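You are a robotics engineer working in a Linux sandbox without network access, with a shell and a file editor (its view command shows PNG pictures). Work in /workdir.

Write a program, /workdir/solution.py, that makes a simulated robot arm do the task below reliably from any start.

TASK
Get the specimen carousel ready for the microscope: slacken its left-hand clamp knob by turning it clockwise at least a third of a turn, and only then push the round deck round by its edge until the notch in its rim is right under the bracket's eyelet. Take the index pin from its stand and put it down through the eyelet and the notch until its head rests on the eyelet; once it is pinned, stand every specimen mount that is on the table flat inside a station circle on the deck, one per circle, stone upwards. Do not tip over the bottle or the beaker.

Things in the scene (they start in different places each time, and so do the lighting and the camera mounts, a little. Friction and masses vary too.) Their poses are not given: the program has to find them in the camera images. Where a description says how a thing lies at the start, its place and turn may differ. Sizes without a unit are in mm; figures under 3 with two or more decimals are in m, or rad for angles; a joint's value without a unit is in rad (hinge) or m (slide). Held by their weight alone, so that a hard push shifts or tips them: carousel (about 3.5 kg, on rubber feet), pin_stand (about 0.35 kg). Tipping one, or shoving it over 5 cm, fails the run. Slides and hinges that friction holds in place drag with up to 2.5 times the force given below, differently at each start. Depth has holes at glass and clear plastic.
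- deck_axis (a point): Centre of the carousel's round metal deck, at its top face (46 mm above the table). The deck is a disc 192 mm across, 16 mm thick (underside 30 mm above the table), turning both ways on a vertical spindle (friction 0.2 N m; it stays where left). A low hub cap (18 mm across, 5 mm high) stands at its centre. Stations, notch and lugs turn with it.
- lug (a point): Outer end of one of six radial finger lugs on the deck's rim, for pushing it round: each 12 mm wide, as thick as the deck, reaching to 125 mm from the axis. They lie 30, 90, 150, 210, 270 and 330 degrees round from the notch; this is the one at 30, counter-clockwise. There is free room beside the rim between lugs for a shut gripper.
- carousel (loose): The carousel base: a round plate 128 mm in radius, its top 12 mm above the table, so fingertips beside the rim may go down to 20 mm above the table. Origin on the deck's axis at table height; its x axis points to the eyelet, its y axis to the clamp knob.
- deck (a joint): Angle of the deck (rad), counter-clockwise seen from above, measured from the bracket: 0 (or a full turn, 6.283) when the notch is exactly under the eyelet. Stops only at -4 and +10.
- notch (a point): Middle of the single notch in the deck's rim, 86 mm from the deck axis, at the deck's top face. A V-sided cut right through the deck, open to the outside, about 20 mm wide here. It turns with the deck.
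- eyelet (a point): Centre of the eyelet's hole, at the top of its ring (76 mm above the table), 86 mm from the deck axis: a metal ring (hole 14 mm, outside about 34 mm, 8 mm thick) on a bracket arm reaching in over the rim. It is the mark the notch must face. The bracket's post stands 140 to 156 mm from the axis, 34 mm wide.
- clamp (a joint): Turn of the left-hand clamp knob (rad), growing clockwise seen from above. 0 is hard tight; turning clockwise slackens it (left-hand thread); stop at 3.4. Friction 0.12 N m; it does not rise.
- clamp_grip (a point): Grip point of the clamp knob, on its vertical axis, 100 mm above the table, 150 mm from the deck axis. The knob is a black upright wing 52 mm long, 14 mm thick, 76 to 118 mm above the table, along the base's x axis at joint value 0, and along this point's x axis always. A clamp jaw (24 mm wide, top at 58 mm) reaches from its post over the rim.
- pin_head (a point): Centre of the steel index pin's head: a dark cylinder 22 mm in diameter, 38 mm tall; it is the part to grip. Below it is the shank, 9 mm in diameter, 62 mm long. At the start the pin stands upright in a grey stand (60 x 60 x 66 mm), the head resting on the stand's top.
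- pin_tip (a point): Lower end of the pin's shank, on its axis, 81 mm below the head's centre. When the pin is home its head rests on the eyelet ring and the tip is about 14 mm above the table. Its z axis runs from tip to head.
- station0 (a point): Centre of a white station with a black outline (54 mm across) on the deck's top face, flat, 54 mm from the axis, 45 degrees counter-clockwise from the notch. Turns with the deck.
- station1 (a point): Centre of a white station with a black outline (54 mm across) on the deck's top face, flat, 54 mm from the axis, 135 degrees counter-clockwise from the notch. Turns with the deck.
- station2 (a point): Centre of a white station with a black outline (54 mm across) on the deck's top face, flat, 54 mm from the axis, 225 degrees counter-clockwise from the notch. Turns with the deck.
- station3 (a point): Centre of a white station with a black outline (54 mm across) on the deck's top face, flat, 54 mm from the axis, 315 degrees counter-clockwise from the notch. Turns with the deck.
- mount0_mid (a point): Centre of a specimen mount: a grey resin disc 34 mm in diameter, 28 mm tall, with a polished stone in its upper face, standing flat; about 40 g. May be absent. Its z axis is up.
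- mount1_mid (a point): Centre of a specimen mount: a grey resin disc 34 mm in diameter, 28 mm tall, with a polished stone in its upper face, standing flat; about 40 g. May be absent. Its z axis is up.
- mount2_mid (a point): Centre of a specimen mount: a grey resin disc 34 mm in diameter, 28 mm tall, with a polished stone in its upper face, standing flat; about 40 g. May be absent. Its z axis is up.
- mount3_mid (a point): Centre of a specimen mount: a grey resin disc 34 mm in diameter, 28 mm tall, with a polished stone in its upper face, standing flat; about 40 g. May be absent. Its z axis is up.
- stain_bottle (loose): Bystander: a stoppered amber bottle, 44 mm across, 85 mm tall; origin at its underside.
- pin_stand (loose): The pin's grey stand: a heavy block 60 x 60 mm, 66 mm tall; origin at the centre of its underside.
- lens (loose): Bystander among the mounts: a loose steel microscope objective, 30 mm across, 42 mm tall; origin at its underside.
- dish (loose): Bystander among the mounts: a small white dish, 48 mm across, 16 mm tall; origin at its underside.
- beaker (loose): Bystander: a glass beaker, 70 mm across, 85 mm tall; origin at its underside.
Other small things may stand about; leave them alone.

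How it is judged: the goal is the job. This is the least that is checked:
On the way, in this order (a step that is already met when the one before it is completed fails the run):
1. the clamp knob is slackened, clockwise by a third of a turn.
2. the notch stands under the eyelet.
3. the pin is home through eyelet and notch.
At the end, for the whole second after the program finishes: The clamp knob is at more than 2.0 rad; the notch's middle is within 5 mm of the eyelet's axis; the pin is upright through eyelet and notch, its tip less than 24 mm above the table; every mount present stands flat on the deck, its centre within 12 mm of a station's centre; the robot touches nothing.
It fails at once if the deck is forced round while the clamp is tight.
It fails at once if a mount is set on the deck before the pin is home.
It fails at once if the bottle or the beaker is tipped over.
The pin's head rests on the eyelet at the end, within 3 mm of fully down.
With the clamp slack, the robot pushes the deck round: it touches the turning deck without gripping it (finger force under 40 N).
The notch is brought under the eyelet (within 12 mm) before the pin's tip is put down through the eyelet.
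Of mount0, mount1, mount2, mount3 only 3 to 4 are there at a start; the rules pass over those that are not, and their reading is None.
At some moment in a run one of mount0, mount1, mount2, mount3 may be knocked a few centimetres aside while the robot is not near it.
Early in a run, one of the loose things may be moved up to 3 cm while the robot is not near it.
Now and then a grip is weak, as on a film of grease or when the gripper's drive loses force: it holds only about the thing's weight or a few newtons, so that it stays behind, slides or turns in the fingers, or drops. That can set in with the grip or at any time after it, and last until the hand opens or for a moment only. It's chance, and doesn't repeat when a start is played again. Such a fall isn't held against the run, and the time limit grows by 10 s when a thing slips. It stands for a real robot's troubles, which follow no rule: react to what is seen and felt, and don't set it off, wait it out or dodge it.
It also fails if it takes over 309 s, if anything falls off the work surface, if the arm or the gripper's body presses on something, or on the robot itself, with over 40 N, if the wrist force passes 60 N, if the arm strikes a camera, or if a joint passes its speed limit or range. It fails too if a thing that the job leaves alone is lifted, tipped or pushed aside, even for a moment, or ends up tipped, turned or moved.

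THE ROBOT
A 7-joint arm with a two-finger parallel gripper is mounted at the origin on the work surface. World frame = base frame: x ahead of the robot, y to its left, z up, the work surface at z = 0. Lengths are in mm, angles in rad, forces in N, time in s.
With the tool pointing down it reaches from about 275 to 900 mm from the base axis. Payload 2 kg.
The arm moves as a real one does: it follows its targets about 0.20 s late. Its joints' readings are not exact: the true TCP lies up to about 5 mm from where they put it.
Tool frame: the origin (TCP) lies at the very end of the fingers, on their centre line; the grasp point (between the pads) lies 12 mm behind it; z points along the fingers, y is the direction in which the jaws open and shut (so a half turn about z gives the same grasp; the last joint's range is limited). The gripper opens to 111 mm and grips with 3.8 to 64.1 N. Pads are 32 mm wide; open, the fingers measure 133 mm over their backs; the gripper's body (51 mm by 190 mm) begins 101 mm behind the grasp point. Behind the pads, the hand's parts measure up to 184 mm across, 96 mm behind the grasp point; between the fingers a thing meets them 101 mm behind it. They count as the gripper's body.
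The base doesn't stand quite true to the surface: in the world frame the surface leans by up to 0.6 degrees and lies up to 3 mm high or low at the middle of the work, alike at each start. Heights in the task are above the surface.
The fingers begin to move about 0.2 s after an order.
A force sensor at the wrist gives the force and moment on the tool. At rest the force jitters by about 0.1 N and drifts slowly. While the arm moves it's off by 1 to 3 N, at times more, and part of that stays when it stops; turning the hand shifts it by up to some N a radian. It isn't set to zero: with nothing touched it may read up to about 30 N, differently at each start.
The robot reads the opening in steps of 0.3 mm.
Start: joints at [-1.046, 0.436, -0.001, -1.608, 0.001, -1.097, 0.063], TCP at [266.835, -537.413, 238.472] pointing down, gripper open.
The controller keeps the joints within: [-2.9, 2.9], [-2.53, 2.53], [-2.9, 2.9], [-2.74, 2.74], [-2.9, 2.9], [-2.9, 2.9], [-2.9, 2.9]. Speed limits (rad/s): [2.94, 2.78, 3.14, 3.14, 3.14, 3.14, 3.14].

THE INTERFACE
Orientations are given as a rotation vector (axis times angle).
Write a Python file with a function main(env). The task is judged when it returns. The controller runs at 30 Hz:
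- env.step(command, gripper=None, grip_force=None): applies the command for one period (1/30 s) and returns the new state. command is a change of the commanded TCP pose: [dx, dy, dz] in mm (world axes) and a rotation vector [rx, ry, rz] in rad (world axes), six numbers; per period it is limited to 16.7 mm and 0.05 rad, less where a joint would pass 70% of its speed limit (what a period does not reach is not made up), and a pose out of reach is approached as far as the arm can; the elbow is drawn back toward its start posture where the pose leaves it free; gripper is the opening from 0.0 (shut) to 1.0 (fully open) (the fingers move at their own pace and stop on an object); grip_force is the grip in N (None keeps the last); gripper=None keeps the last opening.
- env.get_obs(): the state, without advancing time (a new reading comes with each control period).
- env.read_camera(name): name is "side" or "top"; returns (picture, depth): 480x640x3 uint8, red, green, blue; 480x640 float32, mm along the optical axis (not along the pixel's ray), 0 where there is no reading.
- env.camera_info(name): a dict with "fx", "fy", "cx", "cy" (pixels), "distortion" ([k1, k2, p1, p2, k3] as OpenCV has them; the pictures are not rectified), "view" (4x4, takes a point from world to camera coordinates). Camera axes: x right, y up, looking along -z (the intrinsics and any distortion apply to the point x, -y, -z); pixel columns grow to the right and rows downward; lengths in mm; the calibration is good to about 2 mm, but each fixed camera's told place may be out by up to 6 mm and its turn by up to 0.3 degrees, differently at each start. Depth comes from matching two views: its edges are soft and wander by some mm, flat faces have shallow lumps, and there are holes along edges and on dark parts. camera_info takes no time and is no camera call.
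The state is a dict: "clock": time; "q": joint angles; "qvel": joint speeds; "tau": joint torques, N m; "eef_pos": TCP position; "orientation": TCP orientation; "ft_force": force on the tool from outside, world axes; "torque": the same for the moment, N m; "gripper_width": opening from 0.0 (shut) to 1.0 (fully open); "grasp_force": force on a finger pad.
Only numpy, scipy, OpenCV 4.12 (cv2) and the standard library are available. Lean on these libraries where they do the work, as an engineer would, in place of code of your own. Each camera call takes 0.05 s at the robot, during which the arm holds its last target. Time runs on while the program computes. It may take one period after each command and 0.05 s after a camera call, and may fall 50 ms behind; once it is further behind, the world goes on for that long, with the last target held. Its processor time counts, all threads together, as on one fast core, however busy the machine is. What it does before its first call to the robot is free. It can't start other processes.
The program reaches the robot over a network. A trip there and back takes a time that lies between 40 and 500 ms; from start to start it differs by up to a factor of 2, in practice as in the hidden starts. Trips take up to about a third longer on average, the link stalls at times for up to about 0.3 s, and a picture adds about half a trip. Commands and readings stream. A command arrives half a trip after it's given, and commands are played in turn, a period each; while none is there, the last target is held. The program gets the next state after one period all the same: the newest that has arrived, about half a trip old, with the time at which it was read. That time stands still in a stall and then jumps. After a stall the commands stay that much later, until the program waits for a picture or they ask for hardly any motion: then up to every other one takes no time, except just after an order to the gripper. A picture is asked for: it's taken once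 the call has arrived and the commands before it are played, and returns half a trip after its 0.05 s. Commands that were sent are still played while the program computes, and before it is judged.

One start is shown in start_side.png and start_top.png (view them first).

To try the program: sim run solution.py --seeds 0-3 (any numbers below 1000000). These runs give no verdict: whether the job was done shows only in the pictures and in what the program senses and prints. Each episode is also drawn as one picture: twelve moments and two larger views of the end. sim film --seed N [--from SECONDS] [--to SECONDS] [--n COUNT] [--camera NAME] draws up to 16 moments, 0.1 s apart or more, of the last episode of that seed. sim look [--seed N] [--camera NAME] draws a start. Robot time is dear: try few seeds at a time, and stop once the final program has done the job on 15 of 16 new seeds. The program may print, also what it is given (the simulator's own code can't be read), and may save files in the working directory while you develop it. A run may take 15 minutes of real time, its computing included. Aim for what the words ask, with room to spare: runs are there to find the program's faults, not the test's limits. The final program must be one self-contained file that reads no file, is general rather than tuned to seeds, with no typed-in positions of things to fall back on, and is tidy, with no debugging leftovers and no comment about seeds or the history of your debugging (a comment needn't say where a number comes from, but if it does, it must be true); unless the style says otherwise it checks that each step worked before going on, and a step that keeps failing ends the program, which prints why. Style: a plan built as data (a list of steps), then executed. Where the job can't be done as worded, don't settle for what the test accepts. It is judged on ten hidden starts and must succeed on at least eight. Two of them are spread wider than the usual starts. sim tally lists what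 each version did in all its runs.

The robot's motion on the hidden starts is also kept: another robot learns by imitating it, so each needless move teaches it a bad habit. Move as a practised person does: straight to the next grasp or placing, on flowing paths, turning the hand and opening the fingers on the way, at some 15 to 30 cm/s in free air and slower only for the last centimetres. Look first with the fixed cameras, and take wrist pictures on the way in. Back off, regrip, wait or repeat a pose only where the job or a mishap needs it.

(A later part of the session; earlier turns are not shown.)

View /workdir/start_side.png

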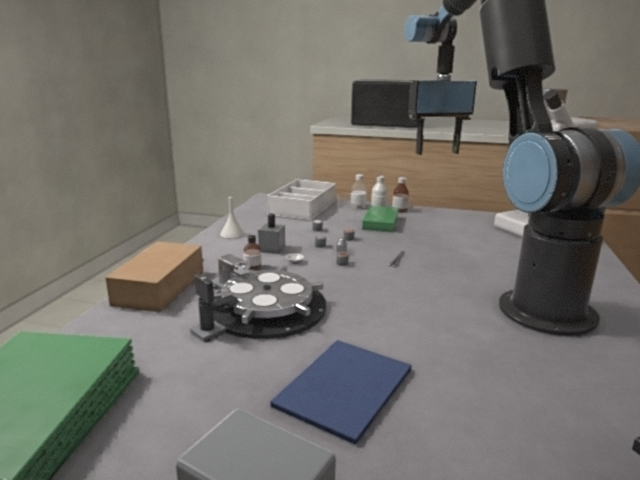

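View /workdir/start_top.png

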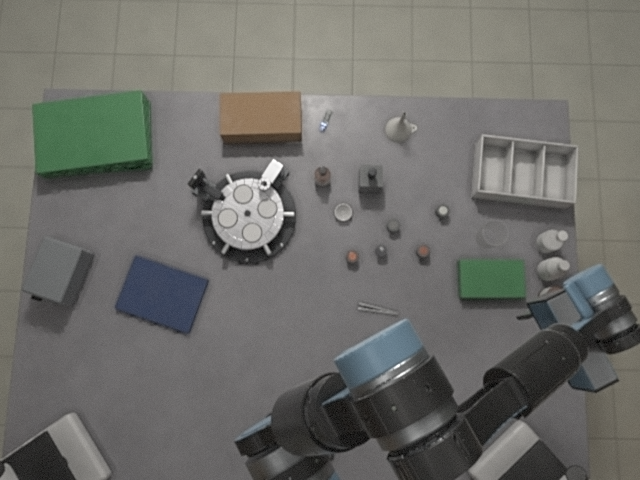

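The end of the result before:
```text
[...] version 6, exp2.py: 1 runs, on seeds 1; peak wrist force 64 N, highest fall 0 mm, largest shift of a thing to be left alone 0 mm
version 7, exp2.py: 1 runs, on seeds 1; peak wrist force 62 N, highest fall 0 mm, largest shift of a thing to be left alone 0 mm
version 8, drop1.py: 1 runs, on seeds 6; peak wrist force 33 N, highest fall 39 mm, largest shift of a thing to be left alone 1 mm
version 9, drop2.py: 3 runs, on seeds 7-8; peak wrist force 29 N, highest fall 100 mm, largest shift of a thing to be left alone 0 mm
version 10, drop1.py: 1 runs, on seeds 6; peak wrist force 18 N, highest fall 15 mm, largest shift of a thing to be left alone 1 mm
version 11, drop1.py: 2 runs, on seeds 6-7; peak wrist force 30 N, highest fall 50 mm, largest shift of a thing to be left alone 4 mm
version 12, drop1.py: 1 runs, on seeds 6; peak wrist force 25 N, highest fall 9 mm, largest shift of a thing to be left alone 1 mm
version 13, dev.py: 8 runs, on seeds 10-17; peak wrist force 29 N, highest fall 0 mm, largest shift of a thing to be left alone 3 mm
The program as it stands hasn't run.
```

```bash
cd /workdir && sed -n 335,470p solution.py
```

```bash
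cd /workdir && sed -n 755,1130p solution.py
```

```bash
cd /workdir && sed -n 1130,1514p solution.py
```

```text
    cut = [(x, y, DECK_Z) for x in (84, 88, 92) for y in (-5, 0, 5)]
    rim = [(x, y, DECK_Z) for x in (80, 84, 88) for y in (-24, -20, 20, 24)]
    darkness = np.median(swept(view.grey_at, centre, rim, turns), 1) - swept(view.grey_at, centre, cut, turns).mean(1)
    evidence = (DECK_Z - mean_height(cut, 12, DECK_Z, turns)) / 25 + np.clip(darkness, 0, 1)
    covered = (abs(wrap(turns - heading - np.pi / 2)) < 0.35) | (abs(wrap(turns - heading)) < 0.35)
    return Carousel(centre, heading, turns[np.where(covered, 0.9, evidence).argmax()])


def wing_half_width(carousel, eye, wing):
    """Half the width of the knob's wing as seen from the eye."""
    across = bearing(carousel.knob - eye) + np.pi / 2
    return WING_HALF * abs(np.cos(wing - across)) + WING_THICK / 2 * abs(np.sin(wing - across))


def heading_by_knob(side, carousel):
    """The carousel's heading from the dark silhouette of its knob, and the fit's quality."""
    def model(p):
        axis = carousel.centre + polar(KNOB_R, p[0] + np.pi / 2)
        return dark(flanks(at(axis, 86), at(axis, 108), p[1], side.camera.eye, 12))
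    half = wing_half_width(carousel, side.camera.eye, carousel.heading - 0.1)
    params, quality = side.fit(model, [carousel.heading, half], [0.05, 4], (4, 2, 1.5))
    return params[0], quality


def ring_heights(view, centre, radii, n=24):
    """Heights on circles about a point, one row per circle."""
    return view.height_at(centre + polar(np.asarray(radii, float)[:, None], np.arange(n) * 2 * np.pi / n))


def peaks(view, low, high, radius):
    """Places within reach where the mean height over a disc has a local maximum in a range."""
    size = 2 * int(radius * view.camera.focal[0] / view.camera.eye[2]) + 1
    known = (view.depth > 0).astype(np.float32)
    mean = cv2.blur(np.nan_to_num(view.height), (size, size)) / np.maximum(cv2.blur(known, (size, size)), 0.3)
    rows, cols = np.nonzero((mean == cv2.dilate(mean, np.ones((9, 9)))) & (mean > low) & (mean < high))
    places = view.camera.on_plane(rows, cols, mean[rows, cols])
    return places[(apart(places, (0, 0)) < 900) & (apart(places, (0, 0)) > 260) & (places[:, 0] > 0)]


def fit_pin_head(view, place, base_z):
    """Axis of the upright pin's dark head in the top view."""
    def model(p):
        points, tangents = dark(circle(at(p, base_z), HEAD_D / 2, 28))
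        points[(points - at(p, base_z))[:, :2] @ (p - view.camera.eye[:2]) > 0, 2] += HEAD_H
        return points, tangents
    params, quality = view.fit(model, place[:2], [4, 4], (2.5, 1.5, 1.5))
    return at(params, base_z), quality


def find_standing_pin(view, carousel, stand=None):
    """Underside of the pin's head in its stand: a knob on a small, flat-topped block."""
    best, best_misfit = None, 12.0
    for place in peaks(view, STAND_H + 14, STAND_H + HEAD_H + 12, 7):
        shoulder = np.nan_to_num(ring_heights(view, at(place, STAND_H), (21, 24)))
        around = np.nan_to_num(ring_heights(view, at(place, 0), (62,)))
        misfit = np.median(abs(shoulder - STAND_H)) + max(np.median(around) - 10, 0)
        tones = view.grey_at(np.vstack([circle(at(place, STAND_H + 25), 5, 8)[0], circle(at(place, STAND_H), 24, 16)[0]]))
        darker = np.median(tones[:8]) < np.median(tones[8:]) - 0.08
        expected = apart(place, carousel.centre) > 165 if stand is None else apart(place, stand) < 60
        if expected and darker and misfit < best_misfit:
            best, best_misfit = place, misfit
    return None if best is None else fit_pin_head(view, best, STAND_H)[0]


class Stub:
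    """A mount or the lens: where its underside is, and what has been seen of it."""

    def __init__(self, place, lens_likeness):
        self.place, self.likeness = place, [lens_likeness]
        self.suspect = False       # whether it has been let fall and its stone not seen since
        self.fallen = False        # whether it lies on its side or stands stone downwards
        self.doubted = False       # whether the side camera has once failed to find it

    @property
    def lens_score(self):
        return np.mean(self.likeness) + 0.7 * min(len(self.likeness), 5)


def centre_of_rings(view, place):
    """The point near a place about which the picture, over a mount's face, is most like rings."""
    grid = np.arange(-7.0, 7.1, 1.0)
    shifts = np.stack(np.meshgrid(grid, grid, [0.0]), -1).reshape(-1, 3)
    rings = polar(np.array([[10.0], [12], [13.5], [15], [16.5]]), np.arange(16) * np.pi / 8)
    pixels = view.camera.project(place + shifts[:, None, None] + rings).astype(np.float32)
    colours = cv2.remap(view.tone, pixels.reshape(len(shifts), -1, 2), None, cv2.INTER_LINEAR)
    colours = colours.reshape(*pixels.shape[:3], 3)
    colours[..., 0] += 2 * (colours[..., 0] - colours[..., 2])
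    cost = abs(colours - colours.mean(2, keepdims=True)).mean((1, 2, 3)) + 0.0003 * (shifts ** 2).sum(1)
    weight = np.exp((cost.min() - cost) / 0.002)
    return place + weight @ shifts / weight.sum()


def measure_stub(view, place, floor):
    """The round thing of about a mount's size that stands near a place, or None."""
    radii, out = np.arange(6.0, 31), polar(1.0, np.arange(24) * np.pi / 12)
    place = at(place, floor + MOUNT_H)
    for _ in range(2):
        around = ring_heights(view, at(place, floor), (28, 32, 36))
        around = around[abs(around - floor) < 9]
        ground = np.median(around) if len(around) > 24 else floor
        crown = np.nan_to_num(ring_heights(view, place, (2, 5), 12), nan=floor + MOUNT_H).mean()
        below = ~(ring_heights(view, place, radii) > (ground + crown) / 2)
        below[:-3] &= below[3:]
        edge = radii[below.argmax(0)]
        good = below.any(0) & (edge > 8) & (edge < 26)
        if good.sum() < 14:
            return None
        shift = np.linalg.lstsq(np.c_[out[good, :2], np.ones(good.sum())], edge[good], rcond=None)[0]
        place[:2] += shift[:2]
    if not (18 < crown - ground < 46 and 11 < shift[2] < 21.5):
        return None
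    place = centre_of_rings(view, place)
    # A stone's face is coloured or even in tone; the lens is taller, steel grey and glints.
    face = view.camera.project(place + polar(np.array([[2.0], [4], [6], [8]]), np.arange(12) * np.pi / 6))
    red = np.median(view.sample(view.tone[..., 0], face) - view.sample(view.tone[..., 2], face)) > 0.22
    looks = -5 if red else min(view.sample(view.grey, face).std(), 0.16) / 0.04 - 2
    return Stub(at(place, floor), (crown - ground - 32) / 4 + looks)


def find_stubs(view, carousel):
    """The mounts and the lens, on the table or on the carousel."""
    raised = cv2.medianBlur(np.nan_to_num(view.height), 3) > 14
    _, labels, boxes, _ = cv2.connectedComponentsWithStats(raised.astype(np.uint8))
    extent = boxes[:, 2:4].max(1) * view.camera.eye[2] / view.camera.focal[0]
    candidates = []
    for place in peaks(view, 15, 48, 9):
        out = apart(place, carousel.centre)
        whole = extent[view.sample(labels, view.camera.project(place[None]), 0)[0]]
        if out > 112 and (whole < 150 or out < 160):
            candidates.append((place, BASE_Z if out < BASE_R else 0.0))
    for place in peaks(view, DECK_Z + 14, DECK_Z + 42, 9):
        if apart(place, carousel.centre) < 135:
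            candidates.append((place, DECK_Z))
    stubs = []
    for place, floor in candidates:
        stub = measure_stub(view, place, floor)
```

```text
        self.order = {"grip_force": force}

    def grip(self, force, meanwhile=None):
        """Shut the jaws until they stop; returns the opening."""
        self.order = {"gripper": 0.0, "grip_force": force}
        self.send(self.pose)
        if meanwhile:
            meanwhile()
        pressing = set()

        def stopped():
            if self.state["grasp_force"] > 0.5 or self.width < 2:
                pressing.add((self.state["clock"], self.width))
            widths = [width for _, width in sorted(pressing)[-3:]]
            return len(widths) == 3 and np.ptp(widths) < 0.4
        self.wait(stopped, 2.5)
        return self.width

    def release(self, width, meanwhile=None):
        held = self.width
        self.open(width)
        self.send(self.pose)
        if meanwhile:
            meanwhile()
        self.wait(lambda: self.width > min(held + 6, width - 2), 1.5)


class Touch:
    """Watches for a push from below once the fingertips are under a given height."""

    def __init__(self, arm, below, threshold):
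        self.arm, self.below, self.threshold = arm, below, threshold
        self.free = [arm.force[2]]
        self.felt = False

    def __call__(self):
        if self.arm.measured[2] > self.below:
            self.free.append(self.arm.force[2])
        elif self.arm.force[2] - np.median(self.free[-8:]) > self.threshold:
            self.felt = True
        return self.felt


# ---------------------------------------------------------------- what is known of the scene

class Scene:
    def __init__(self, env, arm):
        self.env, self.arm = env, arm
        self.cameras = {name: Camera(env.camera_info(name)) for name in ("top", "side")}
        self.planes = {}           # the table's slopes and height according to each camera
        self.table = None          # the top view, with what the arm hides filled in from earlier ones
        self.unseen = None         # pixels that the arm hid in the last top view
        self.obstacles = None
        self.carousel = None
        self.stubs = []
        self.pinned = False
        self.dropped = False       # whether a mount has been let fall, and so may lie any way up

    def look(self, name):
        camera = self.cameras[name]
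        rgb, depth = self.env.read_camera(name)
        self.arm.state = self.env.get_obs()
        if name not in self.planes:
            self.planes[name] = camera.level(depth)
        view = View(camera, rgb, depth)
        if name == "top":
            self.remember(view)
        return view

    def remember(self, view):
        camera, hand = view.camera, self.arm.pose
        robot = (view.height > 165).astype(np.uint8)
        fingers = hand[:3] + np.outer([0, 170], polar(np.sin(hand[4]), hand[3], np.cos(hand[4])))
        cv2.line(robot, *map(tuple, camera.project(fingers).round().astype(int).tolist()), 1, 30)
        self.unseen = cv2.dilate(robot, np.ones((11, 11))) > 0
        if self.table is None:
            rgb, depth = view.rgb, -camera.eye[2] / (camera.rays @ camera.axes[2])
        else:
            rgb, depth = self.table.rgb, self.table.depth
        self.table = View(camera, np.where(self.unseen[..., None], rgb, view.rgb),
                          np.where(self.unseen, depth, view.depth).astype(np.float32))
        self.obstacles = find_obstacles(self.table)
        if self.carousel:
            self.track_stubs()
            if self.pinned:
                self.pinned = self.pin_is_home() or not self.in_sight(self.carousel.eyelet + 10 * UP)

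    def pin_is_home(self):
        crown = ring_heights(self.table, self.carousel.eyelet + HEAD_H * UP, (0, 3, 5), 8)
        crown = crown[np.isfinite(crown)]    # the dark head may leave a hole in the depth
        return len(crown) < 4 or -19 < np.median(crown) - EYELET_Z - HEAD_H < 8

    def in_sight(self, place):
        rim = circle(place + MOUNT_H * UP, MOUNT_D / 2 + 3, 8)[0]
        return not View.sample(self.unseen.view(np.uint8), self.table.camera.project(rim), 0).any()

    def track_stubs(self):
        seen = [s for s in find_stubs(self.table, self.carousel) if self.in_sight(s.place)]
        for stub in seen:
            old = next((s for s in self.stubs if apart(s.place, stub.place) < 12), None)
            if old:
                stub.likeness += old.likeness
                stub.doubted = old.doubted
            if old.suspect if old else self.dropped:
                stub.suspect = stub.fallen = not stone_is_up(self.table, stub.place, self.carousel)
        self.stubs = seen + [s for s in self.stubs
                             if not self.in_sight(s.place) and all(apart(s.place, t.place) > 22 for t in seen)]

    @property
    def mounts(self):
        """All stubs but the one on the table that is most like the lens."""
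        low = [s for s in self.stubs if s.place[2] == 0 and np.mean(s.likeness) > 0]
        lens = max(low, key=lambda s: s.lens_score, default=None)
        return [s for s in self.stubs if s is not lens]

    @property
    def unseated(self):
        return [m for m in self.mounts
                if m.fallen or apart(self.carousel.stations, m.place).min() > SEAT_TOLERANCE]

    def knocked(self, mounts):
        """Glance from the side whether any of these mounts has left its place."""
        side = self.look("side")
        gone = [m for m in mounts if not m.doubted and has_gone(side, m.place)]
        for mount in gone:
            mount.doubted = True
        return bool(gone)

    def mounts_near(self, place, reach=KNOCK_RANGE):
        return [m for m in self.mounts if apart(m.place, place) < reach]

    def outside(self, place, height):
        """Which obstacle points are no part of a small thing, its soft edge in the depth included."""
        points = self.obstacles
        part = (apart(points, place) < SOFT_RADIUS) & (points[:, 2] < place[2] + height + 12)
        return ~(part & (points[:, 2] > place[2] + 5))

    def skyline(self):
        """Obstacle points, with true outlines for the small things whose shape is known."""
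        keep = np.ones(len(self.obstacles), bool)
        parts = [circle(at(self.carousel.knob, KNOB_TOP), WING_HALF, 12)[0]]
        if self.pinned:
            parts.append(circle(self.carousel.eyelet + HEAD_H * UP, HEAD_D / 2, 8)[0])
        mounts = self.mounts
        for stub in self.stubs:
            if stub in mounts:
                keep &= self.outside(stub.place, MOUNT_H)
            height, radius = (MOUNT_H, MOUNT_D / 2) if stub in mounts and not stub.fallen else (LENS_H, 21.0)
            parts.append(circle(stub.place + height * UP, radius, 16)[0])
        return np.vstack([self.obstacles[keep], *parts])

    def take(self, place, height):
        """Note that what stood at a place is now in the hand."""
        self.stubs = [s for s in self.stubs if apart(s.place, place) > 10]
        self.obstacles = self.obstacles[self.outside(place, height)]


def clearance(hand, opening, points):
    """Least gap between the upright hand and obstacle points."""
    local = (points - at(hand, 0)) @ rot_z(hand[3])

    def gap(chosen, half):
        return np.linalg.norm(np.maximum(abs(local[chosen, :2]) - half, 0), axis=1).min(initial=100)
    return min(gap(points[:, 2] > hand[2] + 2, (PAD_HALF, opening / 2 + FINGER_THICK)),
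               gap(points[:, 2] > hand[2] + BODY_ABOVE_TCP - 10, BODY_HALF))


# ---------------------------------------------------------------- the job

class Job:
    def __init__(self, env):
        self.arm = Arm(env)
        self.scene = Scene(env, self.arm)
        self.wing = None           # bearing of the knob's wing
        self.turned = 0.0          # how far the knob has been turned
        self.on_knob = []          # hand poses while it held the knob
        self.back_off = np.zeros(5)    # a small move that frees the fingers before they rise
        self.slack = False
        self.height_known = False  # whether the side camera has seen how high the fingertips are
        self.stand = None          # where the pin was taken from
        self.before_pin = None     # the top view from before the pin was taken
        self.mount_count = 3
        self.inspected = False

    # ---- moving about

    def arc(self, goal, reach=50.0, hang=0.0, leave=0.0):
        """A path to a pose that starts upward, ends downward and passes over all within `reach`.

        `hang` is how far a load reaches below the fingertips.  The path is plumb below `leave`.
        """
        start, points = self.arm.pose + self.back_off, self.scene.skyline()
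        self.back_off = np.zeros(5)
        span = max(apart(start, goal), 1.0)
        share = (1 - np.cos(np.linspace(0, np.pi, 81))) / 2
        path = start + np.outer(share, goal - start)
        path[:, 3:] = start[3:] + np.outer(share * share * (3 - 2 * share), goal[3:] - start[3:])
        near = cKDTree(points[:, :2]).query_ball_point(path[:, :2], reach)
        floor = np.array([points[i, 2].max(initial=0) for i in near]) + hang + HEADROOM
        from_end, shoulder = span * np.minimum(share, 1 - share), min(span / 2, 70)
        ends = (max(start[2], leave, floor[share * span < 12].max()),
                max(goal[2], floor[(1 - share) * span < 12].max()))
        path[:, 2] = ends[0] + share * (ends[1] - ends[0])
        bow = np.sqrt(1 - (1 - np.minimum(from_end / shoulder, 1)) ** 2)
        rise = max(((floor - path[:, 2]) / np.maximum(bow, 0.3)).max(), min(0.2 * span, 28))
        path[:, 2] += rise * bow
        return np.vstack([straight(self.arm.pose, start), straight(start, path[0]), path, straight(path[-1], goal)])

    @staticmethod
    def landing(path, *zones):
        """Speed limits for a path: (height, speed) zones on its last, plumb stretch."""
        limits = np.full(len(path), FAST)
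        plumb = (apart(path, path[-1]) < 0.5) & (np.arange(len(path)) >= path[:, 2].argmax())
        for height, speed in zones:
            limits[plumb & (path[:, 2] < height)] = speed
        return limits

    def reach_over(self, goal, opening, jaws_above=0.0, speed=100.0, **shape):
        """Take the empty hand to a pose, setting the jaws once it has risen clear."""
        arm = self.arm
        path = self.arc(goal, **shape)
        pending = [opening]

        def set_jaws():
            if pending and arm.pose[2] > min(jaws_above, path[:, 2].max() - 5):
                arm.open(pending.pop())
        arm.follow(path, self.landing(path, (goal[2] + 20, speed)), set_jaws)

    def lower(self, path, width, feel_below, *zones):
        """Take a load `width` wide down a path until it touches or is lost.

        Returns whether a touch was felt; in a weak grip the load just slides up the fingers.
        """
        arm = self.arm
        touch = Touch(arm, feel_below, 4.5)

        def watch():
            return touch() or not arm.holds(width)
        if arm.follow(path, self.landing(path, *zones), watch):
            arm.wait(lambda: watch() or arm.measured[2] < path[-1, 2] + 1, 1.0)
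        if arm.holds(width):
            arm.yield_to_contact()
        print("  lower", touch.felt, (arm.measured[2] - path[-1, 2]).round(1), round(arm.state["grasp_force"], 1))
        return touch.felt

    def carry(self, goal, width, **shape):
        if not self.arm.follow(self.arc(goal, **shape), watch=lambda: not self.arm.holds(width)):
            self.give_up("it slipped out of the fingers", dropped=width != HEAD_D)

    def room(self, hand, opening):
        """Least gap between the hand and all but the thing it is placed around."""
        points = self.scene.skyline()
        distance = apart(points, hand)
        return clearance(hand, opening, points[(distance > OWN_RADIUS) & (distance < 130)])

    def best_hand(self, place, opening, near, enough):
        """The upright hand pose, its yaw closest to `near`, with `enough` room round a thing."""
        points = self.scene.skyline()
        distance = apart(points, place)
        points = points[(distance > OWN_RADIUS) & (distance < 130)]
        hands = [pose(place, near + turn) for turn in np.radians(np.arange(-180, 180, 7.5))]
        return max((hand for hand in hands if wrist_fits(hand)),
                   key=lambda hand: min(clearance(hand, opening, points), enough) - 2 * abs(hand[3] - near))

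    def step_aside(self, hang=0.0):
        """Swing over to the knob's side, where the arm hides nothing, and look from above."""
        arm = self.arm
        goal = pose(at(self.scene.carousel.knob, 175), arm.pose[3])
        if not wrist_fits(goal):
            goal[3] += bearing(goal) - bearing(arm.pose)
        if apart(arm.pose, goal) > 1 or arm.pose[2] < goal[2] - 1:
            arm.follow(self.arc(goal, hang=hang))
        arm.settle(4)
        return self.scene.look("top")

    def give_up(self, why, dropped=False):
        """End an attempt: let go, and take a fresh look for the next one."""
        self.scene.dropped |= dropped
        self.arm.release(max(self.arm.width + 12, 40))
        self.step_aside()
        raise StepFailed(why)

    # ---- first look

    def survey(self):
        scene = self.scene
        top, side = scene.look("top"), scene.look("side")
        carousel = find_carousel(top)
        centre, _, quality = fit_deck(side, carousel.centre, carousel.notch, (9, 6, 4, 2, 1.5))
        if quality < 0.35:
            raise StepFailed("the two cameras do not agree on the carousel")
        side.camera.eye -= centre - carousel.centre
        heading, quality = heading_by_knob(side, carousel)
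        if quality > 0.7:
            carousel.heading += 0.4 * np.clip(heading - carousel.heading, -0.02, 0.02)
        scene.carousel, self.wing = carousel, carousel.heading - 0.12

        # Cameras and base are about equally unsure of the table's height, so they meet halfway.
        plane = np.mean(list(scene.planes.values()), axis=0)
        offset = (centre - carousel.centre) / 2 + UP * (plane[2] - 0.5 * plane @ at(centre, 1))
        self.arm.set_frame(Rotation.from_rotvec([plane[1], -plane[0], 0]), offset)

    # ---- the clamp

    def track_carousel(self):
        """Look whether the carousel has been moved as a whole; returns how far its knob has."""
        old, view = self.scene.carousel, self.scene.look("top")
        centre, notch, quality = fit_deck(view, old.centre, old.notch, (2, 1.5))
        if quality < 0.45 or apart(centre, old.centre) > 1.5 or abs(notch - old.notch) > 0.01:
            centre, notch = find_deck(view)
        turn = wrap(notch - old.notch, np.pi / 2)
        self.scene.carousel = Carousel(centre, old.heading + turn, old.notch + turn)
        self.wing += turn
        return apart(self.scene.carousel.knob, old.knob)

    def knob_grasp(self):
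        """The grasp on the wing that leaves the wrist most room for the rest of the turn."""
        knob, rest = at(self.scene.carousel.knob, KNOB_GRIP_Z), KNOB_TURN - self.turned
        if self.on_knob:
            return pose(knob, self.wing)
        return pose(knob, min(self.wing + np.pi * np.arange(-3, 4),
                              key=lambda yaw: max(abs(bearing(knob) - yaw), abs(bearing(knob) - yaw + rest))))

    def slacken_clamp(self):
        arm = self.arm
        if apart(arm.pose, self.scene.carousel.knob) > 25 or arm.pose[2] > KNOB_TOP:
            self.reach_over(self.knob_grasp(), 92, reach=60)
        if self.track_carousel() > 3 or self.on_knob:
            grasp = self.knob_grasp()
            arm.move(pose(grasp, arm.pose[3] + wrap(grasp[3] - arm.pose[3], np.pi)), 100.0)
        arm.settle(3)
        if not WING_THICK - 3 < arm.grip(22.0) < WING_THICK + 14:
            self.give_up("the knob is not between the fingers")

        # Give way to the knob while turning it, and note where it holds the hand.
        start, noted = arm.measured[3], len(self.on_knob)
        end = arm.pose - [0, 0, 0, KNOB_TURN - self.turned, 0]
        for target in np.vstack([timed(straight(arm.pose, end), 0.9 * FAST), np.tile(end, (30, 1))]):
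            target[:2] = arm.pose[:2] + 0.2 * (arm.measured - arm.pose)[:2]
            arm.send(target)
            if arm.width < WING_THICK + 1:
                self.on_knob.append(arm.measured)
            pried_open = arm.width > WING_THICK + 6 and start - arm.measured[3] > 0.1
            if arm.measured[3] < end[3] + 0.03 or pried_open:
                break
        arm.wait(lambda: arm.measured[3] < arm.pose[3] + 0.03, 1.0)
        diagonal = np.hypot(arm.width, 2 * PAD_HALF)    # jaws pried apart have left the wing behind
        lag = max(np.arcsin(arm.width / diagonal) - np.arcsin(WING_THICK / diagonal), 0)
        self.wing = arm.measured[3] + lag
        self.turned += start - self.wing
        arm.release(max(48, arm.width + 16), self.track_carousel)
        if self.turned < KNOB_TURN - 0.15:
            raise StepFailed("the knob has turned only %.2f rad" % self.turned)

        # The jaws' middle plane passed through the knob's axis at every yaw: solve for the axis.
        held = np.reshape(self.on_knob, (-1, 5))
        normals = polar(1.0, held[:, 3] + np.pi / 2)[:, :2]
        misses = ((held[:, :2] - self.scene.carousel.knob[:2]) * normals).sum(1)
        shift = np.linalg.solve(normals.T @ normals + 0.01 * np.eye(2), normals.T @ misses)
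        print("  calib", shift.round(2), (normals @ shift - misses).std().round(2), self.turned)
        arm.set_frame(arm.lean, arm.offset + at(shift, 0))
        self.slack = True
        self.mount_count = int(np.clip(len(self.scene.mounts), 3, 4))

    # ---- the deck

    def stroke(self, notches, sense, lug, quarters):
        """Poses of the shut fingers square against a lug's trailing side, one per notch bearing."""
        half, radius = (PAD_HALF, 116.0) if quarters % 2 else (FINGER_THICK, 121.0)
        angles = notches + lug
        places = (self.scene.carousel.centre + polar(radius, angles, PUSH_Z)
                  - sense * polar(LUG_HALF + half, angles + np.pi / 2))
        return np.c_[places, angles + quarters * np.pi / 2, np.zeros(len(angles))]

    def plan_push(self):
        """Choose the sense, lug and hand turn for the one stroke that brings the notch home."""
```

```text
        """Choose the sense, lug and hand turn for the one stroke that brings the notch home."""
        carousel, hand = self.scene.carousel, self.arm.pose

        def round_from_eyelet(points):
            return (bearing(points[:, :3] - carousel.centre) - carousel.heading) % (2 * np.pi)

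        points = self.scene.obstacles
        out, side = apart(points, carousel.centre), round_from_eyelet(points)
        points = points[(out > BASE_R + 8) & (out < 200) & (side > FREE_ARC[0]) & (side < FREE_ARC[1])]
        options = []
        for sense in (1, -1):
            sweep = sense * (-sense * carousel.notch_error % (2 * np.pi))
            notches = carousel.notch + np.linspace(-sense * RUN_UP, sweep, 9)
            for lug in LUG_ANGLES:
                side = round_from_eyelet(self.stroke(notches, sense, lug, 1))
                if side.min() < FREE_ARC[0] or side.max() > FREE_ARC[1] or np.any(sense * np.diff(side) < 0):
                    continue
                for quarters in np.arange(-3, 4) - round((carousel.notch + lug) / (np.pi / 2)):
                    stroke = self.stroke(notches, sense, lug, quarters)
                    if wrist_fits(stroke):
                        room = min(clearance(p, 0, points) for p in stroke)
                        cost = (max(apart(stroke[0], hand), MM_PER_RAD * abs(stroke[0, 3] - hand[3]))
                                + MM_PER_RAD * abs(sweep) + 0.5 * apart(stroke[-1], carousel.eyelet)
                                + 50 * max(12 - room, 0))
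                        options.append((cost, sweep, (sense, lug, quarters)))
        if not options:
            raise StepFailed("no stroke brings the notch to the eyelet")
        return min(options)[1:]

    def read_notch(self, expected):
        """Measure the deck's turn with whichever camera the arm leaves a view."""
        carousel = self.scene.carousel
        for name in ("top", "side"):
            centre, notch, quality = fit_deck(self.scene.look(name), carousel.centre, expected)
            print("  notch", name, np.degrees(wrap(notch - carousel.heading)).round(2), quality, centre - carousel.centre)
            if quality > 0.4 and apart(centre, carousel.centre) < 4:
                carousel.notch = notch
                return
        self.scene.carousel = find_carousel(self.step_aside())

    def index_deck(self):
        arm, scene = self.arm, self.scene
        sweep, push = self.plan_push()
        print("  push", np.degrees(sweep), push)
        sense, first = push[0], scene.carousel.notch
        notches = np.linspace(first - sense * RUN_UP, first + sweep, 200)
        stroke = self.stroke(notches, *push)
        from_knob = apart(arm.pose, scene.carousel.knob) < 30
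        self.reach_over(stroke[0], 0, jaws_above=(KNOB_TOP + 10) * from_knob, reach=36)
        gentle = (sense * (notches - first) < 0.02) | (sense * (notches[-1] - notches) < 0.05)
        arm.follow(stroke, np.where(gentle, 90.0, 0.9 * FAST))
        self.back_off = pose(-sense * polar(3.0, notches[-1] + push[1] + np.pi / 2) + 6 * UP, 0)
        arm.settle(1.0)
        self.read_notch(notches[-1])
        short = -sense * scene.carousel.notch_error
        if NOTCH_TOLERANCE < short < 0.15 and arm.pose[2] < DECK_Z:
            arm.follow(self.stroke(notches[-1] + np.linspace(0, sense * short, 10), *push), 50.0)
            arm.settle(1.0)
            self.read_notch(notches[-1])
        if abs(scene.carousel.notch_error) > NOTCH_TOLERANCE:
            raise StepFailed("the notch is %.1f mm off the eyelet" % (scene.carousel.notch_error * EYELET_R))

    # ---- the pin

    def facing_side_camera(self, place):
        """The yaw that lays the jaws along the side camera's line of sight."""
        yaw = bearing(place - self.scene.cameras["side"].eye) + np.pi / 2
        return nearest_yaw(place, yaw, self.arm.pose[3])

    def correct_height(self, side):
        if not self.height_known and self.arm.pose[4] == 0:
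            higher = fingertip_error(side, self.arm.measured, self.arm.width)
            if higher is not None:
                self.arm.set_frame(self.arm.lean, self.arm.offset - higher * UP)
                self.height_known = True

    def pin_deck(self):
        arm, scene = self.arm, self.scene
        eyelet = scene.carousel.eyelet
        head = find_standing_pin(scene.table, scene.carousel, self.stand)
        if head is None:
            self.step_aside()
            scene.pinned = scene.pin_is_home()
            if scene.pinned:
                return
            head = find_standing_pin(scene.table, scene.carousel, self.stand)
        hang, leave = self.take_fallen_pin() if head is None else self.take_standing_pin(head)
        self.carry(pose(eyelet + (hang + 20) * UP, self.facing_side_camera(eyelet)), HEAD_D,
                   reach=25, hang=hang, leave=leave + hang + HEADROOM)
        arm.squeeze(FEELING_FORCE)
        arm.settle(1.0)
        if not self.insert_pin():
            self.give_up("the pin was neither felt nor seen to seat")
        arm.release(44, lambda: scene.look("top"))
        scene.pinned = True

    def take_standing_pin(self, head):
        """Grip the pin in its stand; returns how far it hangs and the height it must be drawn from."""
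        arm, scene = self.arm, self.scene
        facing = self.facing_side_camera(scene.carousel.eyelet)
        hand = self.best_hand(head + PIN_GRIP * UP, 80, np.clip(arm.pose[3], facing - 0.8, facing + 0.8), 10.0)
        self.stand, self.before_pin = head, scene.table
        scene.obstacles = np.vstack([scene.obstacles, head + HEAD_H * UP])
        self.reach_over(hand, 80, jaws_above=DECK_Z + 15, reach=56)
        arm.settle(8)
        if abs(arm.grip(PIN_FORCE) - HEAD_D) > 2:
            self.give_up("the pin's head is not between the fingers")
        scene.take(head + 8 * UP, HEAD_H)
        return SHANK_L + PIN_GRIP, STAND_H

    def take_fallen_pin(self):
        """Grip the lying pin lightly by the very end of its head, so that it swings upright when lifted."""
        arm, scene = self.arm, self.scene
        found = self.before_pin and find_lying_pin(scene.table, self.before_pin, scene.carousel, self.stand)
        if not found:
            raise StepFailed("the pin is not to be seen")
        if not self.height_known:
            arm.move(pose(arm.pose, self.facing_side_camera(arm.pose[:3])))
            arm.settle(1.0)
            self.correct_height(scene.look("side"))
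        middle, shank = found
        end = middle - polar(HEAD_H / 2, shank)
        grasp = end - polar(PAD_HALF - 7, shank) - 5 * UP
        # The pin will not hang quite plumb.  With the shank behind the hand, the wrist makes up
        # for that by leaning toward the base, where it has reach to spare.
        hand = pose(grasp, nearest_yaw(grasp, shank, bearing(grasp) + wrap(shank + np.pi - bearing(grasp))))
        points = scene.obstacles
        across = (points - middle) @ rot_z(shank)
        others = points[(abs(across[:, 1]) > 17) | (abs(across[:, 0] - SHANK_L / 2) > 58) | (across[:, 2] > 22)]
        if not self.height_known or clearance(hand, 42, others[others[:, 2] > middle[2]]) < 1:
            raise StepFailed("the fingers cannot get at the fallen pin")
        self.reach_over(hand, 42, speed=50.0)
        arm.settle()
        if abs(arm.grip(PIVOT_FORCE) - HEAD_D) > 2:
            self.give_up("the pin's head is not between the fingers")
        hang = SHANK_L + HEAD_H - 6
        arm.move(raised(hand, hand[2] + hang + 15), 90.0)
        arm.wait(lambda: not arm.holds(HEAD_D), 1.0)
        arm.squeeze(PIN_FORCE)
        scene.obstacles = others
        return hang, middle[2]

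    def aim_pin(self):
        """Look at the held pin; returns the hand pose that would have it upright and home."""
        arm, scene = self.arm, self.scene
        side = scene.look("side")
        expected = arm.measured[:3] - PIN_GRIP * UP
        self.correct_height(side)
        hand = arm.measured
        underside, tilt = sight_held_pin(side, hand) or (expected, 0.0)
        righting = Rotation.from_rotvec(tilt * polar(1.0, hand[3] + np.pi / 2))
        return pose(scene.carousel.eyelet - righting.apply(underside - hand[:3]), hand[3], hand[4] + tilt)

    def insert_pin(self):
        """Lower the pin, trying round about if its tip lands; returns whether it has seated."""
        arm = self.arm
        for tries, shift in enumerate(SEARCH):
            home = self.aim_pin()
            if abs(home[4] - arm.pose[4]) > 0.1:
                arm.move(raised(home, home[2] + SHANK_L + 20), 100.0)
                arm.settle(1.0)
                home = self.aim_pin()
            home[:3] += rot_z(home[3]) @ at(shift, 0)
            entry = home[2] + SHANK_L
            above = raised(home, entry + 10)
            lowest = max(home[2] - 6, EYELET_Z + 5 + PAD_HALF * abs(np.sin(home[4])))
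            path = np.vstack([straight(arm.pose, above), straight(above, raised(home, lowest))])
            felt = self.lower(path, HEAD_D, entry + 10, (np.inf, 50.0), (entry + 4, 18.0 if tries else 30.0),
                              (entry - 8, 80.0), (home[2] + 12, 50.0), (home[2] + 3, 25.0))
            print("  pin stop", shift, (arm.measured - home).round(1))
            if not arm.holds(HEAD_D):
                return False
            if arm.measured[2] < home[2] + 6:
                return felt or self.pin_looks_seated()
            arm.move(raised(arm.pose, entry + 14), 100.0)
            arm.settle(1.0)
        raise Stuck("the pin finds no way through the eyelet")

    def pin_looks_seated(self):
        seen = sight_held_pin(self.scene.look("side"), self.arm.measured)
        return seen is not None and np.linalg.norm(seen[0] - self.scene.carousel.eyelet) < 6

    # ---- the mounts

    def grip_mount(self, place):
        """Shut the jaws on the mount at a place, from wherever there is most room; returns their opening."""
        arm, scene = self.arm, self.scene
        for opening in (58, 48):
            hand = self.best_hand(place + MOUNT_GRIP_Z * UP, opening, arm.pose[3], 16.0)
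            room = self.room(hand, opening)
            if room > 6:
                break
        if room < 1:
            self.give_up("there is no room for the fingers beside the mount")
        self.reach_over(raised(hand, hand[2] + 42), opening, jaws_above=arm.pose[2] + 25, speed=FAST)
        if scene.knocked(scene.mounts_near(place)):
            self.give_up("a mount has moved")
        path = straight(arm.pose, hand)
        arm.follow(path, self.landing(path, (hand[2] + 18, 100.0)))
        arm.settle(8)
        return arm.grip(MOUNT_FORCE, lambda: scene.look("top"))

    def set_down(self, hand, width):
        """Lower the held mount from straight above a hand pose until it stands; returns whether that was felt."""
        z = hand[2]
        felt = self.lower(straight(self.arm.pose, raised(hand, z - 4)), width, z + 18,
                          (np.inf, 110.0), (z + 14, 55.0), (z + 3, 20.0))
        if not self.arm.holds(width):
            self.give_up("it slipped out of the fingers", dropped=True)
        return felt

    def free_seat(self, origin):
        """Hand pose at the best station that has room for the held mount and the fingers, or None."""
        scene, options = self.scene, []
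        others = np.array([s.place for s in scene.stubs] + [np.zeros(3)])
        for station in scene.carousel.stations:
            covered = (apart(scene.obstacles, station) < OWN_RADIUS) & (scene.obstacles[:, 2] > DECK_Z + 16)
            if apart(others, station).min() > MOUNT_D + 8 and covered.sum() < 25:
                hand = self.best_hand(station + MOUNT_GRIP_Z * UP, 48, self.arm.pose[3], 8.0)
                if self.room(hand, 48) > 2:
                    # From the table, far stations come first, so that loads need not pass over full ones.
                    distance = apart(station, origin)
                    options.append((-distance if origin[2] == 0 else distance, len(options), hand))
        return min(options)[2] if options else None

    def load_mount(self):
        """Seat one mount.  Strays on the carousel come first, as they are in the way; then the nearest."""
        arm, scene = self.arm, self.scene
        self.inspected = False
        print("  stubs", [(*s.place.round().astype(int).tolist(), round(float(np.mean(s.likeness)), 1)) for s in scene.stubs])
        origin = min(scene.unseated, key=lambda m: apart(m.place, scene.carousel.centre)).place
        width = self.grip_mount(origin)
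        if abs(width - MOUNT_D) > 1.5:
            for stub in scene.mounts_near(origin, 10):
                if abs(width - LENS_D) < 1:
                    stub.likeness = [10.0] * 5
                elif abs(width - MOUNT_H) < 1:
                    stub.suspect = True
            self.give_up("the fingers shut to %.0f mm, not on a standing mount" % width)
        scene.take(origin, MOUNT_H)
        hand = self.free_seat(origin)
        if hand is None or not scene.pinned:
            self.give_up("the deck is not ready for the mount")
        while True:
            self.carry(raised(hand, hand[2] + MOUNT_H + HEADROOM), MOUNT_D, reach=42, hang=MOUNT_GRIP_Z)
            near = scene.mounts_near(hand)
            if not (near and scene.knocked(near)):
                break
            self.step_aside(MOUNT_GRIP_Z)
            hand = self.free_seat(origin)
            if hand is None:
                hand = self.best_hand(origin + MOUNT_GRIP_Z * UP, 48, arm.pose[3], 8.0)
        placed = Stub(hand[:3] - MOUNT_GRIP_Z * UP, -5)
        placed.suspect = not self.set_down(hand, MOUNT_D)
        scene.stubs.append(placed)
        arm.release(48, lambda: scene.look("top"))

    # ---- a mount that has fallen over

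    def open_ground(self):
        """The place on the table with most room for the hand to lean to either side."""
        table = self.scene.table
        marks = abs(table.grey - cv2.blur(table.grey, (15, 15))) > 0.12    # things too flat for the depth
        points = np.vstack([self.scene.skyline(), table.camera.on_plane(*np.nonzero(marks & ~self.scene.unseen), 1.0)])
        places = polar(np.arange(380.0, 561, 20)[:, None], np.radians(np.arange(-40, 41, 2.5))).reshape(-1, 3)
        spare = [cKDTree(points[points[:, 2] > height, :2]).query(places[:, :2])[0] - need
                 for height, need in ((0, 55), (10, 70), (35, 110), (58, 190))]
        return places[np.min(spare, axis=0).argmax()]

    def tumble(self, place, yaw, sense, lying):
        """Give the mount a quarter turn that brings up the face toward sense * the hand's x axis."""
        arm = self.arm

        def hand(height, tilt):
            return pose(place + height * UP + (0 if lying else 2.5) * polar(np.sin(tilt), yaw, np.cos(tilt)), yaw, tilt)
        tilt = sense * TUMBLE_TILT
        start, end = hand((MOUNT_D if lying else MOUNT_H) / 2, tilt), hand(20.5, -tilt)
        arm.open(56)
        arm.move(raised(arm.pose, 60))
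        arm.move(raised(start, 60))
        arm.move(start, 60.0)
        arm.settle()
        if abs(arm.grip(MOUNT_FORCE) - MOUNT_D) > 2:
            arm.release(56)
            arm.move(raised(arm.pose, 60))
            self.give_up("the fallen mount is not between the fingers")
        arm.move(raised(start, 36), 100.0)
        arm.move(raised(end, 36), 150.0)
        arm.settle(3)
        self.set_down(end, MOUNT_D)
        arm.release(56)
        return place + polar(5 * sense, yaw)

    def right_mount(self):
        """Take a fallen mount to open ground, feel how it lies, and tip it over until the stone is up."""
        arm, scene = self.arm, self.scene
        origin = next(m for m in scene.mounts if m.fallen).place
        width = self.grip_mount(origin)
        if not MOUNT_H - 2 < width < np.hypot(MOUNT_D, MOUNT_H):
            self.give_up("the fingers shut to %.0f mm, not on a mount" % width)
        scene.take(origin, MOUNT_D)
        place = self.open_ground()
        grasp = place + MOUNT_GRIP_Z * UP
        yaw = nearest_yaw(place, bearing(place) + np.pi / 2, arm.pose[3])
        square = yaw + np.pi / 2 * np.sign(bearing(place) - yaw)

        # It is laid down with its axis, if that is level, along the way the hand can lean.
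        by_faces = width < MOUNT_H + 2
        hand = pose(grasp, square if by_faces else yaw)
        self.carry(raised(hand, 45), width, reach=42, hang=MOUNT_GRIP_Z)
        self.set_down(hand, width)
        arm.release(56)
        if not by_faces:
            arm.move(raised(hand, 50))
            arm.move(pose(at(place, 50), square))
            arm.move(pose(grasp, square), 100.0)
            arm.settle()
            width = arm.grip(FEELING_FORCE)
            arm.release(56)
            if width > MOUNT_D + 2:
                self.give_up("the fallen mount lies askew")
        lying = width < MOUNT_H + 2
        arm.move(raised(arm.pose, 75))
        arm.move(pose(at(place, 75), yaw))
        if lying:
            toward = np.sign(polar(1.0, yaw) @ (scene.cameras["side"].eye - place))
            face = place + polar(toward * MOUNT_H / 2, yaw, MOUNT_D / 2)
            stone_seen = stone_faces_camera(scene.look("side"), face, polar(1.0, yaw), scene.carousel)
            self.tumble(place, yaw, toward if stone_seen else -toward, lying=True)
        else:
            self.tumble(self.tumble(place, yaw, 1, lying=False), yaw, 1, lying=True)
        arm.move(raised(arm.pose, 70))
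        self.step_aside()

    # ---- last look

    def inspect(self):
        """Withdraw and look.  What is seen amiss reopens the step that puts it right."""
        scene = self.scene
        self.step_aside()
        print("  seats", [apart(scene.carousel.stations, m.place).min().round(1) for m in scene.mounts])
        if len(scene.mounts) < self.mount_count:
            raise StepFailed("only %d mounts are to be seen" % len(scene.mounts))
        self.inspected = True


# ---------------------------------------------------------------- the plan

Step = namedtuple("Step", "name action is_done tries")


def build_plan(job):
    scene = job.scene
    return [
        Step("survey the table", job.survey, lambda: scene.carousel is not None, 3),
        Step("slacken the clamp", job.slacken_clamp, lambda: job.slack, 5),
        Step("push the notch under the eyelet", job.index_deck,
             lambda: abs(scene.carousel.notch_error) < NOTCH_TOLERANCE, 4),
        Step("pin the deck", job.pin_deck, lambda: scene.pinned, 5),
        Step("stand a fallen mount up", job.right_mount, lambda: not any(m.fallen for m in scene.mounts), 6),
        Step("load a mount", job.load_mount, lambda: not scene.unseated, 12),
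        Step("withdraw and inspect", job.inspect, lambda: job.inspected, 5),
    ]


def main(env):
    """Always take the first step of the plan whose goal does not hold."""
    job = Job(env)
    plan = build_plan(job)
    tried, trouble = Counter(), "its goal is not reached"
    while step := next((step for step in plan if not step.is_done()), None):
        if tried[step.name] == step.tries:
            print("Stopped: could not %s: %s." % (step.name, trouble))
            return
        tried[step.name] += 1
        try:
            step.action()
            outcome = "done"
        except StepFailed as why:
            outcome = trouble = str(why)
        except Stuck as why:
            outcome = trouble = str(why)
            tried[step.name] = step.tries
        print("%5.1f s  %s: %s" % (job.arm.state["clock"], step.name, outcome))
    print("The carousel is ready, with %d mounts." % len(job.scene.mounts))
```

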